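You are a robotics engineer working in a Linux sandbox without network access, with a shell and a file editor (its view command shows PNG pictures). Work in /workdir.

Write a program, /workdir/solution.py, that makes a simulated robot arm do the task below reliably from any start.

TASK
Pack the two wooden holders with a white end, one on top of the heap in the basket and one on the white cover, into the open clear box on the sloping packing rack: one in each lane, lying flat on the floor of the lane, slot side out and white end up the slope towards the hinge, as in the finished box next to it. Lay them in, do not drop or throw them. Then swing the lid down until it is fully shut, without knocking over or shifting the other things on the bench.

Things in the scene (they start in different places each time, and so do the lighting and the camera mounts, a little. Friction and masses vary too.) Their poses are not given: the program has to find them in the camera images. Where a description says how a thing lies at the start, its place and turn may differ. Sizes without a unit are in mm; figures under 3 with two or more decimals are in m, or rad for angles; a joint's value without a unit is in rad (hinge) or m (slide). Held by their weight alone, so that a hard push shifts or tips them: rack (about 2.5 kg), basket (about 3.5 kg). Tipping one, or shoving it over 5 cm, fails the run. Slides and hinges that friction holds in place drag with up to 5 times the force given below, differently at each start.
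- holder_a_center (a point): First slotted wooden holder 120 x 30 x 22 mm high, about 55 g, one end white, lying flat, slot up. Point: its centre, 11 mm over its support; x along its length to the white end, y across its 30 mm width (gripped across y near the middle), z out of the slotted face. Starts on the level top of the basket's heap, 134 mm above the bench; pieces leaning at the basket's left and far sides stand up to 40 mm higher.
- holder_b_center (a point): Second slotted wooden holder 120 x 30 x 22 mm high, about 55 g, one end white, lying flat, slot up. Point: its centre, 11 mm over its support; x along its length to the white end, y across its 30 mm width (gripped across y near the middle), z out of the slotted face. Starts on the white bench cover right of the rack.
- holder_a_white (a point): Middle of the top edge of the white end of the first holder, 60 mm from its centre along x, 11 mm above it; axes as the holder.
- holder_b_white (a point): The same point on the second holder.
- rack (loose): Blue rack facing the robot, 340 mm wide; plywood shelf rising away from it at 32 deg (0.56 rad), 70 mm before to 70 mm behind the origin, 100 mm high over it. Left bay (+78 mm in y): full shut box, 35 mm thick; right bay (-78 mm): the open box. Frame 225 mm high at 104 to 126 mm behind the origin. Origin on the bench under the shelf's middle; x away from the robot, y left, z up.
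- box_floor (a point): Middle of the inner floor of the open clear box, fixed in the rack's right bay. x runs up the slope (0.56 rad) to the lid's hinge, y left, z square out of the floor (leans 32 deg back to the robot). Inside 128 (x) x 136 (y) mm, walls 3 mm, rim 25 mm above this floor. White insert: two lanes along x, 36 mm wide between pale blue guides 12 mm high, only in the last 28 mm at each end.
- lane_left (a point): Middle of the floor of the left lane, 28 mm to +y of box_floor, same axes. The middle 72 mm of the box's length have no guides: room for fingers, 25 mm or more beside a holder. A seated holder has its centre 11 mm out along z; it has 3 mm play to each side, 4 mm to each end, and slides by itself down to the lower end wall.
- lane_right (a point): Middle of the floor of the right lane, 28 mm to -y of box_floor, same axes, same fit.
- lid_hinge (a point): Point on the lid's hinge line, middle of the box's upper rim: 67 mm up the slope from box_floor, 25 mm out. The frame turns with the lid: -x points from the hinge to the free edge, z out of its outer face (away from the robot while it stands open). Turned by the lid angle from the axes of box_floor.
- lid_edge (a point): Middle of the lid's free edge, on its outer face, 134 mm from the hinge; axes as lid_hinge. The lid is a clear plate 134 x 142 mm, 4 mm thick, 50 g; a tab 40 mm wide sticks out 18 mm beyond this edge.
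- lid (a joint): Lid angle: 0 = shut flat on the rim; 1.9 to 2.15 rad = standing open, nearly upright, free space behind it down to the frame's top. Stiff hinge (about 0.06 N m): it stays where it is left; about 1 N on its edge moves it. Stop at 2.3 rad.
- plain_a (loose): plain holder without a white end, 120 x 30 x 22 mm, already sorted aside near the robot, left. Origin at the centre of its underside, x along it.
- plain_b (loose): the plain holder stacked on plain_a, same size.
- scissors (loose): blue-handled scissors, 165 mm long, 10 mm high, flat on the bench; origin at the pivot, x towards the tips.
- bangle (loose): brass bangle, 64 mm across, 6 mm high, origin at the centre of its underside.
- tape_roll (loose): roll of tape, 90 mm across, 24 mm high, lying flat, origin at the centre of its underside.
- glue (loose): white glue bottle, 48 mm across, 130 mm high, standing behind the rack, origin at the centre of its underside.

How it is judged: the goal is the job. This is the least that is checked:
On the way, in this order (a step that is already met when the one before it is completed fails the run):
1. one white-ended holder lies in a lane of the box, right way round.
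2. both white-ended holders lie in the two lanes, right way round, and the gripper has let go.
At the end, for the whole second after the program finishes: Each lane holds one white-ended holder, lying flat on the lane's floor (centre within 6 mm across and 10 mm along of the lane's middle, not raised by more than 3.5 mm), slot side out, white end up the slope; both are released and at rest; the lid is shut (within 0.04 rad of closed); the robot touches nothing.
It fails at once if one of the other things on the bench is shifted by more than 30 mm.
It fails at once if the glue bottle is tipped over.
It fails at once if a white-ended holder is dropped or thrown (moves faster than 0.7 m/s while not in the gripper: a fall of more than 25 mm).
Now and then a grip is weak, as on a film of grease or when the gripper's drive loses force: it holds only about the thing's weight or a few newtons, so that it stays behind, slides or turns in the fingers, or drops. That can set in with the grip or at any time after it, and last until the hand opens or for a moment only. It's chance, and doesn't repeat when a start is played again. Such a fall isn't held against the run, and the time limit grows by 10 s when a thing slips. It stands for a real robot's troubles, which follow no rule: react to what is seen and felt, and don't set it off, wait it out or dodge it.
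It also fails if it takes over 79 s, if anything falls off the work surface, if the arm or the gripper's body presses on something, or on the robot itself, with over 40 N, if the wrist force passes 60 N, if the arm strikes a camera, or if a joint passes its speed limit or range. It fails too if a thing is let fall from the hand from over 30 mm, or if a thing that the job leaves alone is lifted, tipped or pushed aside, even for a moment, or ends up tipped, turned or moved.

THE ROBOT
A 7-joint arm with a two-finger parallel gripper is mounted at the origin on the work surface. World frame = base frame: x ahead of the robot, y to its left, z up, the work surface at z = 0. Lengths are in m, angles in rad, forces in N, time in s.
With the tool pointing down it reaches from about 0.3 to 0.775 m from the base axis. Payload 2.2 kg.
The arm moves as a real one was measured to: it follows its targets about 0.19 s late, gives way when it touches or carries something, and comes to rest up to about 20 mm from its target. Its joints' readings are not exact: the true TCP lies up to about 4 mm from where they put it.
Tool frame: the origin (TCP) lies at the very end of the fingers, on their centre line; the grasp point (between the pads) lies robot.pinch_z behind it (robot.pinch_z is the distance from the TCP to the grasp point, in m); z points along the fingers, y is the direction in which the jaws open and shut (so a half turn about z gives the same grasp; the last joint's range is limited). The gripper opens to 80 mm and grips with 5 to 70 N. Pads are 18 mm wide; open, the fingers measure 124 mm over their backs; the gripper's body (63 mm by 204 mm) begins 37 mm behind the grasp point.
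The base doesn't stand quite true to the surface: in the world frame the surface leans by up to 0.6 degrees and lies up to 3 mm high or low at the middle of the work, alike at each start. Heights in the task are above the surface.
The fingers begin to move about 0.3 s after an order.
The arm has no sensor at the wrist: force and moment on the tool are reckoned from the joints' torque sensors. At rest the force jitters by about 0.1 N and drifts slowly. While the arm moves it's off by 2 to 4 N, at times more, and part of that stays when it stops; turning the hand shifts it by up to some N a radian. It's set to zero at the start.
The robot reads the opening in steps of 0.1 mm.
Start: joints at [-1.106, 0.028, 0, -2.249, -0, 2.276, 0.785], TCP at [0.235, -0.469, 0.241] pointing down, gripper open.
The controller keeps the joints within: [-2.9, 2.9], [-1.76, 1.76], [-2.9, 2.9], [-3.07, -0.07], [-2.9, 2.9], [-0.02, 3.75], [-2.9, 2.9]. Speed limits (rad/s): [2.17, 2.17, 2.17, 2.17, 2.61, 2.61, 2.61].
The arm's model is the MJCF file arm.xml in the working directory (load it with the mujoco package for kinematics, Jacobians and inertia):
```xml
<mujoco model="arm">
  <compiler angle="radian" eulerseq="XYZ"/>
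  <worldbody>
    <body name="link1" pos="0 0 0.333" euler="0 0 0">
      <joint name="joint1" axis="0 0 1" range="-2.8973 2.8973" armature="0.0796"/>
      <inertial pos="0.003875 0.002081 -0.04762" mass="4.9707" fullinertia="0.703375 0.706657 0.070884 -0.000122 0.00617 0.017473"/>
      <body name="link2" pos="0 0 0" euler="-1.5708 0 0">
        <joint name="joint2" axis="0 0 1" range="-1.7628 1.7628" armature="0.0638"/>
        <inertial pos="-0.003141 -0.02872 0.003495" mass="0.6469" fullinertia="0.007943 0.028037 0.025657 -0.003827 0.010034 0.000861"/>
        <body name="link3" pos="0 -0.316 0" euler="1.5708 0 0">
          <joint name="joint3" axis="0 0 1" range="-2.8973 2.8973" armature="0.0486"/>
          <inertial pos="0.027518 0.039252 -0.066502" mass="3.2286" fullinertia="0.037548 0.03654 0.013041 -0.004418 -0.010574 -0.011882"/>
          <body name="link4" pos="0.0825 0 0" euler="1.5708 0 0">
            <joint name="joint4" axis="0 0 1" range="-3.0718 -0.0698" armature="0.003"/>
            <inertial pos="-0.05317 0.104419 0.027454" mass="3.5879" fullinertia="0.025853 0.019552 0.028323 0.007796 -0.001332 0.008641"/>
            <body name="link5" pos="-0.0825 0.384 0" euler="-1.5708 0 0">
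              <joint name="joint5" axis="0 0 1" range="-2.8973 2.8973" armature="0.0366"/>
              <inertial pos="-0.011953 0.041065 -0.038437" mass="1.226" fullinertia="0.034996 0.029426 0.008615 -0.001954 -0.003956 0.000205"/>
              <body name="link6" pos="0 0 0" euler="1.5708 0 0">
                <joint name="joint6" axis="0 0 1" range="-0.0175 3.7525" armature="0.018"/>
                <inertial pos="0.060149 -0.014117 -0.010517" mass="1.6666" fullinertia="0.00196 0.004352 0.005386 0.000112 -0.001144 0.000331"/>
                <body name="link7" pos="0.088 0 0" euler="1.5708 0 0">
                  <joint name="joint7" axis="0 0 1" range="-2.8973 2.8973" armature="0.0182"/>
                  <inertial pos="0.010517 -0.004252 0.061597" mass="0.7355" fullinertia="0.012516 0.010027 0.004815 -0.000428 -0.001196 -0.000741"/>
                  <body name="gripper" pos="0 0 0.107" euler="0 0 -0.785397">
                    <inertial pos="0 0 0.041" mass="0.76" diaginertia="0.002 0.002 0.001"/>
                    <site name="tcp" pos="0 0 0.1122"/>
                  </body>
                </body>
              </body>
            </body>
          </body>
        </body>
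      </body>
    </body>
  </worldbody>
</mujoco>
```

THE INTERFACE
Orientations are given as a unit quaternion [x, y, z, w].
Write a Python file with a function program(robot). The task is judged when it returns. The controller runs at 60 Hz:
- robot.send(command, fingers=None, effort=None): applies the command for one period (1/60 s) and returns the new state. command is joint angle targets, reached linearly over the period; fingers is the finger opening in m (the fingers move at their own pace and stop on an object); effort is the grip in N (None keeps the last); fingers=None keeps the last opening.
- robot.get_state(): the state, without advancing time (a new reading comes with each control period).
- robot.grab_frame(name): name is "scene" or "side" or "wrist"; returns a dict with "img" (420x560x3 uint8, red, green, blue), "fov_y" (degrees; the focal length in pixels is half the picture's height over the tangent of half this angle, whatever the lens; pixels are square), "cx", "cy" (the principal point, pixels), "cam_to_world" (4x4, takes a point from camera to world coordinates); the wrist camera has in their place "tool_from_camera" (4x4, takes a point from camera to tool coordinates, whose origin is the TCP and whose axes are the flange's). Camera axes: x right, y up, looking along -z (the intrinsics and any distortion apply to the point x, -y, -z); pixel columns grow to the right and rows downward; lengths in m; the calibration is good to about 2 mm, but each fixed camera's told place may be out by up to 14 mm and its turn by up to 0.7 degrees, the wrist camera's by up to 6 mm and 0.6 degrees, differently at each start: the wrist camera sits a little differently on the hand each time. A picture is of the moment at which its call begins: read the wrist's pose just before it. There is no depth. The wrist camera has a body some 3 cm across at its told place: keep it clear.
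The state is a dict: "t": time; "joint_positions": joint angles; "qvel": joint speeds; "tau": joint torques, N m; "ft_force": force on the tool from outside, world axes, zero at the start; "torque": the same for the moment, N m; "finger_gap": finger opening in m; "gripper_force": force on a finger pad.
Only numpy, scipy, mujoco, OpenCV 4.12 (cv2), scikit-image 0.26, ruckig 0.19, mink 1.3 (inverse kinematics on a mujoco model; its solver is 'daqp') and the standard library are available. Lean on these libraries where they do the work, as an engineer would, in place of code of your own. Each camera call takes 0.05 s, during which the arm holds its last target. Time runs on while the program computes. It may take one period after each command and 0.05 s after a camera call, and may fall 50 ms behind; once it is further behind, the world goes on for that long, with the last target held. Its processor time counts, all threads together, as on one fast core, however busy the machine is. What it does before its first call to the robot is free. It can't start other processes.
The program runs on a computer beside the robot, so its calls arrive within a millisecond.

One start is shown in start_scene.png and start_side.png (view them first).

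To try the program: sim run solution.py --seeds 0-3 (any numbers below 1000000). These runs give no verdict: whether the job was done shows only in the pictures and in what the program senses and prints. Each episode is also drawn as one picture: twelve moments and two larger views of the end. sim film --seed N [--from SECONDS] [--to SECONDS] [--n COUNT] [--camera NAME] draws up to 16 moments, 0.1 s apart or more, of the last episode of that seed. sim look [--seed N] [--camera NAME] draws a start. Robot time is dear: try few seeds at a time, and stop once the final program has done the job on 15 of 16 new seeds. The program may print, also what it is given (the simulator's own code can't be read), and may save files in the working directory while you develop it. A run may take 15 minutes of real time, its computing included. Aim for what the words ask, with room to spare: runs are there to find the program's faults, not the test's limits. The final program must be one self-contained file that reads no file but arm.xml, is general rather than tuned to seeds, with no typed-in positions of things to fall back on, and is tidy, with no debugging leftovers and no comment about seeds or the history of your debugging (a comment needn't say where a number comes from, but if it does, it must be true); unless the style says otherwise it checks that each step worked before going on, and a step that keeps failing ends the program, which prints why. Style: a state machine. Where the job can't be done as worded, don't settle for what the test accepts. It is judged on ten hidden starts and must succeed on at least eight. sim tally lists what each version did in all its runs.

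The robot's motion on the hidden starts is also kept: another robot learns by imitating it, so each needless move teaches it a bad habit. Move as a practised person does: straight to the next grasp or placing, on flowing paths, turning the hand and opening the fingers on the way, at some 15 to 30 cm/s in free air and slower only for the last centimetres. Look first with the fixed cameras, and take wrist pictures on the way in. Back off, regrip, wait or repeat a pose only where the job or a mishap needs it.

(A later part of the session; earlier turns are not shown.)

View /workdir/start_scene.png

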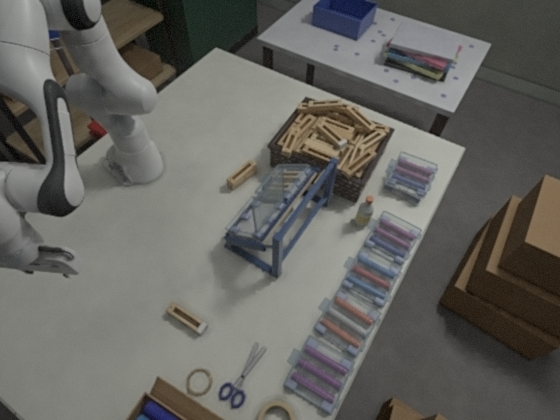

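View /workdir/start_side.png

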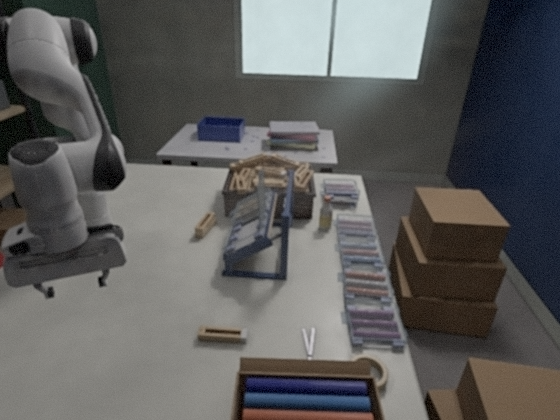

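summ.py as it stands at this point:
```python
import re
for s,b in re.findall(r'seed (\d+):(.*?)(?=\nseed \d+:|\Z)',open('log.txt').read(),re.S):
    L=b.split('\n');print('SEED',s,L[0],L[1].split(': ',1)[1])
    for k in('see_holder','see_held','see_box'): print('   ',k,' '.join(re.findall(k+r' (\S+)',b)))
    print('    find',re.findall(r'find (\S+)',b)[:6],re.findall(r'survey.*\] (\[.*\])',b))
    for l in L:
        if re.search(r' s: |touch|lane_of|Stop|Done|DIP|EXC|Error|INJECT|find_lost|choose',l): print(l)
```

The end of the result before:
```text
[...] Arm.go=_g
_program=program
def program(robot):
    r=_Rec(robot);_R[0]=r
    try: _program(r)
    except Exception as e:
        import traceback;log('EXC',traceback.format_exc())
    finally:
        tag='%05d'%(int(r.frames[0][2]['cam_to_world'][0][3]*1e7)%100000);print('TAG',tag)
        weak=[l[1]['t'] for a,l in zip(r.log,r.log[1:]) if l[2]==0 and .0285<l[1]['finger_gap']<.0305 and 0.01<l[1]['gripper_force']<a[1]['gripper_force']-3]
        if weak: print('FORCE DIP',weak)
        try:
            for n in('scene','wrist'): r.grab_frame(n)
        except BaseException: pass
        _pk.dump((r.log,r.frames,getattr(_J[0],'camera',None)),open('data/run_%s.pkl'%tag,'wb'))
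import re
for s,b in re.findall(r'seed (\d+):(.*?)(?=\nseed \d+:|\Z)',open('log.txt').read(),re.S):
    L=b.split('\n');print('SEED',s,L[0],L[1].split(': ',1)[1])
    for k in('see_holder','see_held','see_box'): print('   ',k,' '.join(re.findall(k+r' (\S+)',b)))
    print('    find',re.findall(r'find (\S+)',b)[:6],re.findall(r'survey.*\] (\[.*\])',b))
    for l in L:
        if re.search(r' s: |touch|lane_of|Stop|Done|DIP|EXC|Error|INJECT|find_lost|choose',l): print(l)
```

```bash
cd /workdir && sed -n 810,876p solution.py; awk 'length>120{print FILENAME": "FNR": "length}' solution.py; python -m pyflakes solution.py 2>&1 | head
```

View /workdir/pics/film_34_22.png

```text
                guess, score = face.find(view, support[0], grid(*[span(support[1], 0.005)] * 2))
                if score > 0.3:
                    T, quality = face.fit(view, guess, 0.006 if support is bench else 0.2)
                    fits.append((T, quality * (1.1 if support is bench else 1), face))
            T, _, face = max(fits, key=lambda fit: fit[1], default=(None, 0, None))
            if T is not None:
                self.holder, self.face, self.holder_seen = T, face, True
                return True
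        return False

    def find_far(self, view):
        """Look over the whole bench with the scene camera for a holder that was not there at first."""
        for face in (SLOT_UP, BACK_UP, SIDE_UP):
            T, score = face.find(view, self.rack, grid(span(0.35, 0.006), span(0.6, 0.006)))
            if score > 0.5 and face.score(self.first_view, T[None])[0] < score / 2:
                self.holder, self.face, self.holder_seen = T, face, False
                return True
        return False

    # -- places and routes

    @property
    def rack(self):
        return self.box @ inv(BOX_IN_RACK)

    @property
    def obstacles(self):
        return Obstacles(self.box, self.starts[1], self.seated)

    def lane(self, side):
        """Pose of a holder that lies in the middle of a lane."""
        return self.box @ frame((0, side * LANE_Y, TOP))

    @property
    def free_lane(self):
        return -self.seated[0] if self.seated else RIGHT

    @property
    def seat(self):
        """Tool pose that lays the gripped holder in the free lane."""
        return self.lane(self.free_lane) @ PRESS @ inv(self.held)

    def lane_of(self, holder):
        """The free lane in which a holder lies properly, or None."""
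        for side in {LEFT, RIGHT} - set(self.seated):
            if (np.abs(offset(self.lane(side), holder)) < [0.008, 0.005, 0.004, 0.12, 0.06, 0.08]).all():
                return side
        return None

    def fits_lane(self):
        """Whether the holder, as it sits in the hand, can be laid in the free lane."""
        pitch = offset(self.lane(self.free_lane) @ FLIP, self.seat)[4]
        return -0.1 < pitch < 0.18 and self.room([back(self.seat, 0.003)], AJAR)[0] > 0

    def room(self, tools, gap):
        """Least clearance of hand, camera and fingers at each tool pose, less the margin each should keep."""
        obstacles = self.obstacles
        return np.min([obstacles.clearance(tools, HAND) - 0.005,
                       obstacles.clearance(tools, self.told_camera[None, :3, 3]) - CAMERA_RADIUS - 0.004,
                       obstacles.clearance(tools, finger_points(gap))], axis=0)

    def grasp(self, along=-0.003, pitch=0.0):
        """A tool pose in the holder's frame, with the fingertips just clear of what it lies on."""
        return frame((along, 0, 0.013 + 0.003 * abs(pitch) - self.face.top), pitch=pitch) @ FLIP @ self.pinch

    def choose_grasp(self):
        """A grasp and finger opening for which there is room: square on the holder's middle if possible."""
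solution.py: 877: 124
solution.py: 889: 125
solution.py: 969: 122
solution.py: 1132: 124
```

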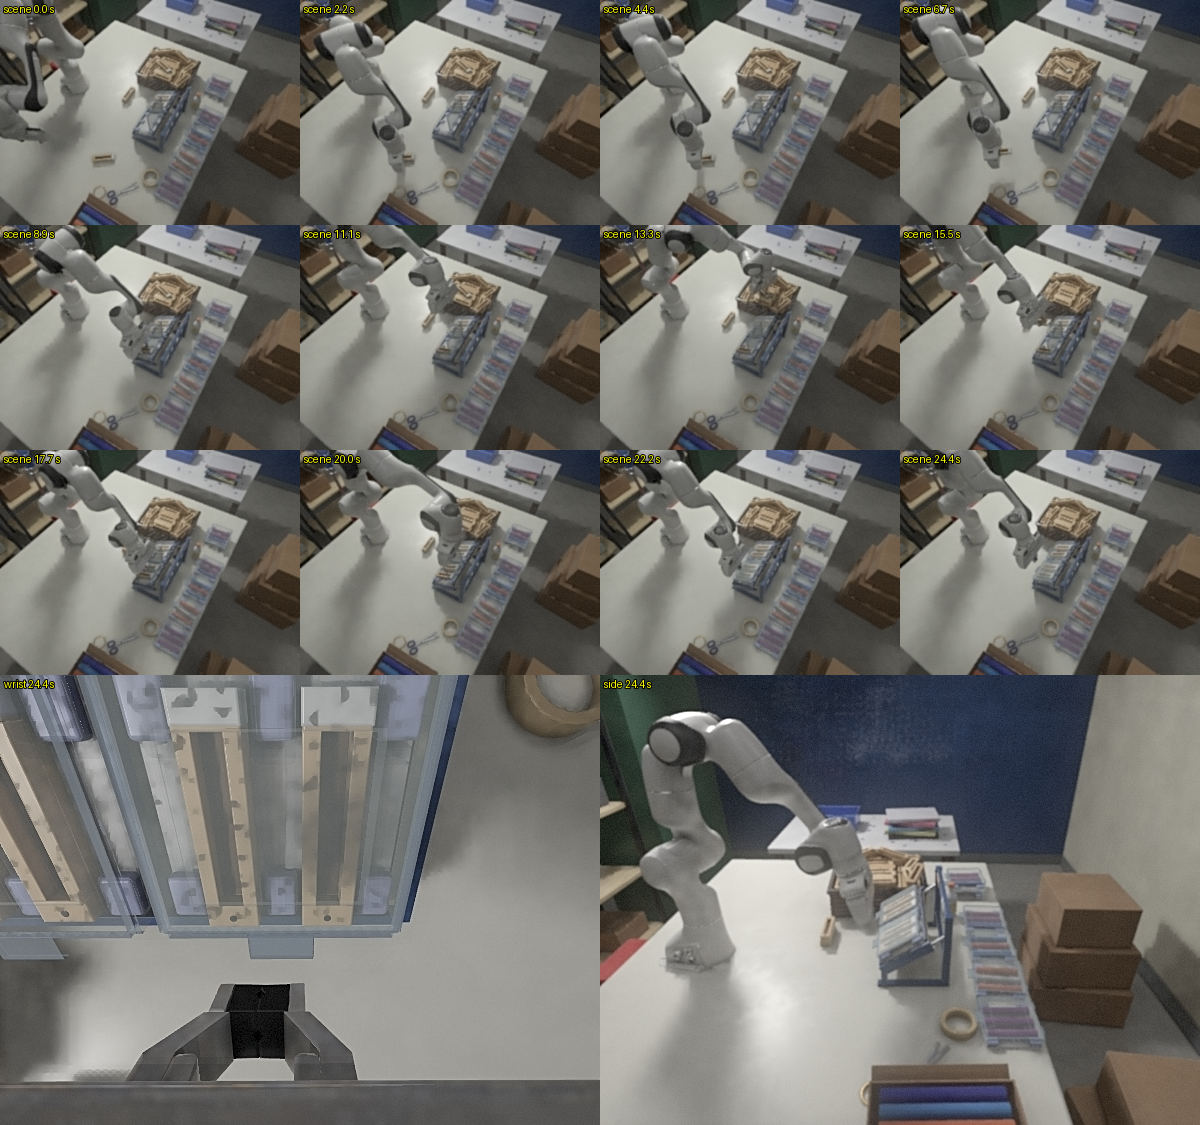

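```bash
cd /workdir && python summ.py | cut -c1-200; cat inj.py; cat t6.py
```

```text
SEED 20  ran (21.02 s, 0.07 s of it while the program computed) {'wrist_N': 9.61, 'joint_speed': 0.68}
    see_holder 1.00/1.00 1.00/1.00 1.00/1.00 0.26/0.26 0.93/0.93 0.96/0.96
    see_held 0.94/0.56 0.92/0.56 0.92/0.57 0.97/0.58 0.95/0.58 0.98/0.59 0.90/0.54 0.86/0.51 0.93/0.53 0.93/0.54 0.92/0.55 0.89/0.51
    see_box 0.70/0.44 0.85/0.65 0.90/0.53 0.82/0.38 0.81/0.31 0.75/0.75 0.82/0.71 0.87/0.63 0.81/0.44 0.75/0.37
    find ['0.863', '0.676', '0.930', '0.764', '0.932'] ['[ 1.  -1.7  3.4]']
    6.10    touch False held-lane [ 0.3 -1.   0.8 -0.4  0.6  0.7]
    7.15    lane_of -1 1.00/1.00 [-3.4 -0.9  0.6  1.8  1.5 -1.1]
    13.65    touch False held-lane [ 0.4  0.3  0.9 -0.2  0.4 -1. ]
    14.68    lane_of 1 0.99/0.93 [-3.3  0.6  0.1 -0.9 10.5 -1.5]
    18.72    touch True [-54.6  -0.   30. ]
    Done: both holders are packed and the lid is shut.
SEED 21  ran (21.7 s, 0.07 s of it while the program computed) {'wrist_N': 10.35, 'joint_speed': 0.68}
    see_holder 0.96/0.96 0.96/0.96 0.99/0.99 0.91/0.75 0.94/0.94 0.95/0.95
    see_held 0.87/0.50 0.92/0.53 0.92/0.53 0.93/0.54 0.97/0.56 0.98/0.57 0.93/0.54 0.90/0.52 0.97/0.56 0.92/0.53 0.97/0.56 0.87/0.50
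    see_box 0.56/0.33 0.78/0.62 0.85/0.54 0.90/0.44 0.81/0.31 0.74/0.74 0.80/0.72 0.88/0.62 0.84/0.45 0.62/0.31
    find ['0.836', '0.684', '0.909', '0.826', '0.909'] ['[-0.  -1.6  2.3]']
    6.43    touch False held-lane [ 0.3 -0.4  0.7 -0.   0.3  0.8]
    7.48    lane_of -1 0.96/0.91 [-3.5 -0.8  0.7  0.1 -2.   0.5]
    14.25    touch False held-lane [ 0.4 -0.   0.8 -0.2  0.4 -1.3]
    15.28    lane_of 1 0.97/0.92 [-3.7  0.  -1.3 -1.2  7.   0.1]
    19.40    touch True [-54.7   0.1  28.9]
    Done: both holders are packed and the lid is shut.
SEED 22  ran (24.37 s, 0.07 s of it while the program computed) {'wrist_N': 10.17, 'joint_speed': 0.68}
    see_holder 0.96/0.96 0.97/0.97 1.00/1.00 1.00/0.94 0.32/0.32 0.95/0.95 0.95/0.95
    see_held 0.87/0.50 0.79/0.45 0.84/0.48 0.95/0.55 0.97/0.56 0.97/0.56 0.90/0.51 0.93/0.53 0.87/0.49 0.87/0.49 0.88/0.50 0.97/0.55
    see_box 0.62/0.45 0.76/0.57 0.82/0.57 0.88/0.52 0.77/0.31 0.69/0.69 0.76/0.64 0.83/0.60 0.69/0.37 0.61/0.31
    find ['0.831', '0.594', '0.980', '0.981', '0.765', '0.952'] ['[ 4.1 -2.1 -0.7]']
    3.4 s: the holder is slipping in the fingers
    3.5 s: the holder has slipped out of the fingers
    4.13    find_lost True 0.99/0.90 [ 476.  -327.3   11.8  667.     2.1   -0. ] True 0.030
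    4.13    lane_of None 0.99/0.90 [-159.3 -257.2  -19.9  172.1  543.9  600.8]
    4.13    choose_grasp [-3.   0.  -6.8  0.   0.   0. ] 0.056
    9.10    touch False held-lane [0.3 0.1 0.9 0.2 0.1 0.5]
    10.13    lane_of -1 1.00/0.94 [-3.4 -0.   0.5  1.5 -8.4  2.4]
    16.90    touch False held-lane [ 0.5  0.9  0.8  1.1  0.1 -1.1]
    17.93    lane_of 1 1.00/0.94 [-3.5  0.6 -0.3  0.2 -1.5 -3.1]
    22.07    touch True [-54.2   0.   29.9]
    Done: both holders are packed and the lid is shut.
    FORCE DIP [3.1167, 3.1333, 3.15]
SEED 23  ran (21.32 s, 0.14 s of it while the program computed) {'wrist_N': 9.52, 'joint_speed': 0.68}
    see_holder 0.98/0.98 0.97/0.97 0.99/0.99 0.21/0.21 0.97/0.97 0.96/0.96
    see_held 0.88/0.53 0.98/0.60 0.97/0.59 0.89/0.54 0.95/0.58 0.98/0.60 0.94/0.58 0.90/0.58 0.97/0.62 1.00/0.64 0.97/0.62 0.96/0.61
    see_box 0.74/0.51 0.78/0.61 0.78/0.44 0.80/0.41 0.77/0.31 0.79/0.79 0.84/0.76 0.88/0.64 0.85/0.51 0.74/0.36
    find ['0.819', '0.653', '0.925', '0.615', '0.912'] ['[ 2.4 -2.4  6.1]']
    6.11    touch False held-lane [0.3 0.  0.7 0.3 0.3 0.9]
    7.16    lane_of -1 0.98/0.98 [-3.3 -0.4  1.  -0.9  1.6 -0.3]
    13.88    touch False held-lane [ 0.3  0.8  0.8 -0.4  0.4 -0.3]
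    14.91    lane_of 1 0.96/0.96 [-3.3 -0.1 -0.8 -1.  10.2 -3. ]
    19.02    touch True [-54.4   0.   29.5]
    Done: both holders are packed and the lid is shut.
    FORCE DIP [11.0917, 11.1083, 11.125]
SEED 24  ran (22.09 s, 0.14 s of it while the program computed) {'wrist_N': 11.22, 'joint_speed': 0.72}
    see_holder 0.96/0.96 0.96/0.96 1.00/1.00 0.35/0.35 0.99/0.99 0.92/0.92
    see_held 0.90/0.49 0.88/0.48 0.78/0.42 0.93/0.51 0.97/0.53 0.91/0.50 0.86/0.47 0.86/0.48 0.97/0.53 0.97/0.53 0.97/0.53 0.91/0.50
    see_box 0.80/0.47 0.90/0.69 0.91/0.47 0.98/0.41 0.82/0.26 0.73/0.73 0.82/0.71 0.86/0.57 0.83/0.42 0.74/0.34
    find ['0.889', '0.681', '0.946', '0.672', '0.950'] ['[-2.8  3.2 -1. ]']
    6.08    touch False held-lane [ 0.4 -0.4  0.7 -0.1  0.1  0.7]
    7.11    lane_of -1 1.00/0.85 [-3.8 -1.   0.6  0.1  0.4 -2.2]
    14.32    touch False held-lane [ 0.6  0.9  0.7  1.  -0.2 -1. ]
    15.38    lane_of 1 0.93/0.79 [-3.9  1.2  0.4 -1.1  9.7  1.2]
    19.79    touch True [-54.4  -0.1  30.2]
    Done: both holders are packed and the lid is shut.
SEED 25  ran (21.03 s, 0.12 s of it while the program computed) {'wrist_N': 11.91, 'joint_speed': 0.62}
    see_holder 0.98/0.98 0.98/0.98 0.99/0.99 1.00/1.00 0.97/0.97 1.00/1.00
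    see_held 0.90/0.52 0.89/0.51 0.97/0.56 0.88/0.50 0.90/0.52 0.87/0.50 0.93/0.52 0.77/0.39 0.68/0.34 0.84/0.50 0.75/0.44 0.84/0.50
    see_box 0.84/0.30 0.97/0.59 0.90/0.59 0.82/0.42 0.77/0.31 0.77/0.77 0.88/0.74 0.88/0.63 0.83/0.49 0.69/0.37
    find ['0.869', '0.635', '0.996', '0.978'] ['[4.3 2.4 2. ]']
    5.83    touch False held-lane [ 0.1 -0.   0.8  0.1 -0.1 -0. ]
    6.87    lane_of -1 0.99/0.99 [-3.6  0.4 -0.1  4.4 -6.6 -1.8]
    13.70    touch False held-lane [ 0.5 -0.1  0.9  0.4 -2.2 -0.3]
    14.73    lane_of 1 1.00/1.00 [-3.1 -0.7  0.1  2.9 -1.2 -3. ]
    18.73    touch True [-54.3   0.1  30.1]
    Done: both holders are packed and the lid is shut.

_plan={};_st={'n':0,'until':-1,'done':set()}
def inject(j,f,e):
    """Development only: open the fingers briefly during a carry to rehearse a drop."""
    if j is None or not hasattr(j,'arm'): return f,e
    t=j.arm.clock;k=len(j.seated)
    if j.held is not None and k not in _st['done']:
        if k not in _plan:
            rng=np.random.default_rng(int(j.box[0,3]*1e7)%99991+k);_plan[k]=t+rng.uniform(0,2.9)
        if t>_plan[k]: _st['done'].add(k);_st['until']=t+.15;log('INJECT',show(j.arm.pose))
    return (0.034,e) if t<_st['until'] else (f,e)
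from off import *
from off import J
rng=np.random.default_rng(1);bad=0;n_=0;sh=[];T_=[]
for s in range(2,10):
    log,frs,C=load(f'r{s}');H0=None
    for n,st,f in frs:
        if n=='wrist' and st['gripper_force']>20:
            v,tool=wview(st,f,C)
            if H0 is None: J.held=inv(frame((-0.006,0,-.0035))@FLIP if s<8 else J.grasp())
            else: J.held=H0
            last.clear();ok=J.see_held(v,tool);H0=J.held;sh.append(last[0])
            if not ok or abs(offset(inv(J.grasp()),H0)[4])>.03: print(s,st['t'],ok,last,offset(inv(J.grasp()),H0)*1e3)
            p=inv(J.pinch);d=np.array([rng.uniform(-.015,.015),0,rng.uniform(-.012,0),0,rng.uniform(-.5,.5),0])
            J.held=p@nudge(d*[0,0,0,0,1,0])@inv(p)@H0@frame((d[0],0,-d[2]));last.clear();t=time.time();ok=J.see_held(v,tool);T_.append(time.time()-t);e=offset(H0,J.held)*1e3;n_+=1
            if not ok or np.abs(e[:3]).max()>2 or abs(e[4])>50: bad+=1;print('   perturbed',s,st['t'],ok,last,d*1e3,e)
        elif n=='wrist': H0=None
print(bad,n_,np.sort(sh)[:12],np.mean(T_))
```

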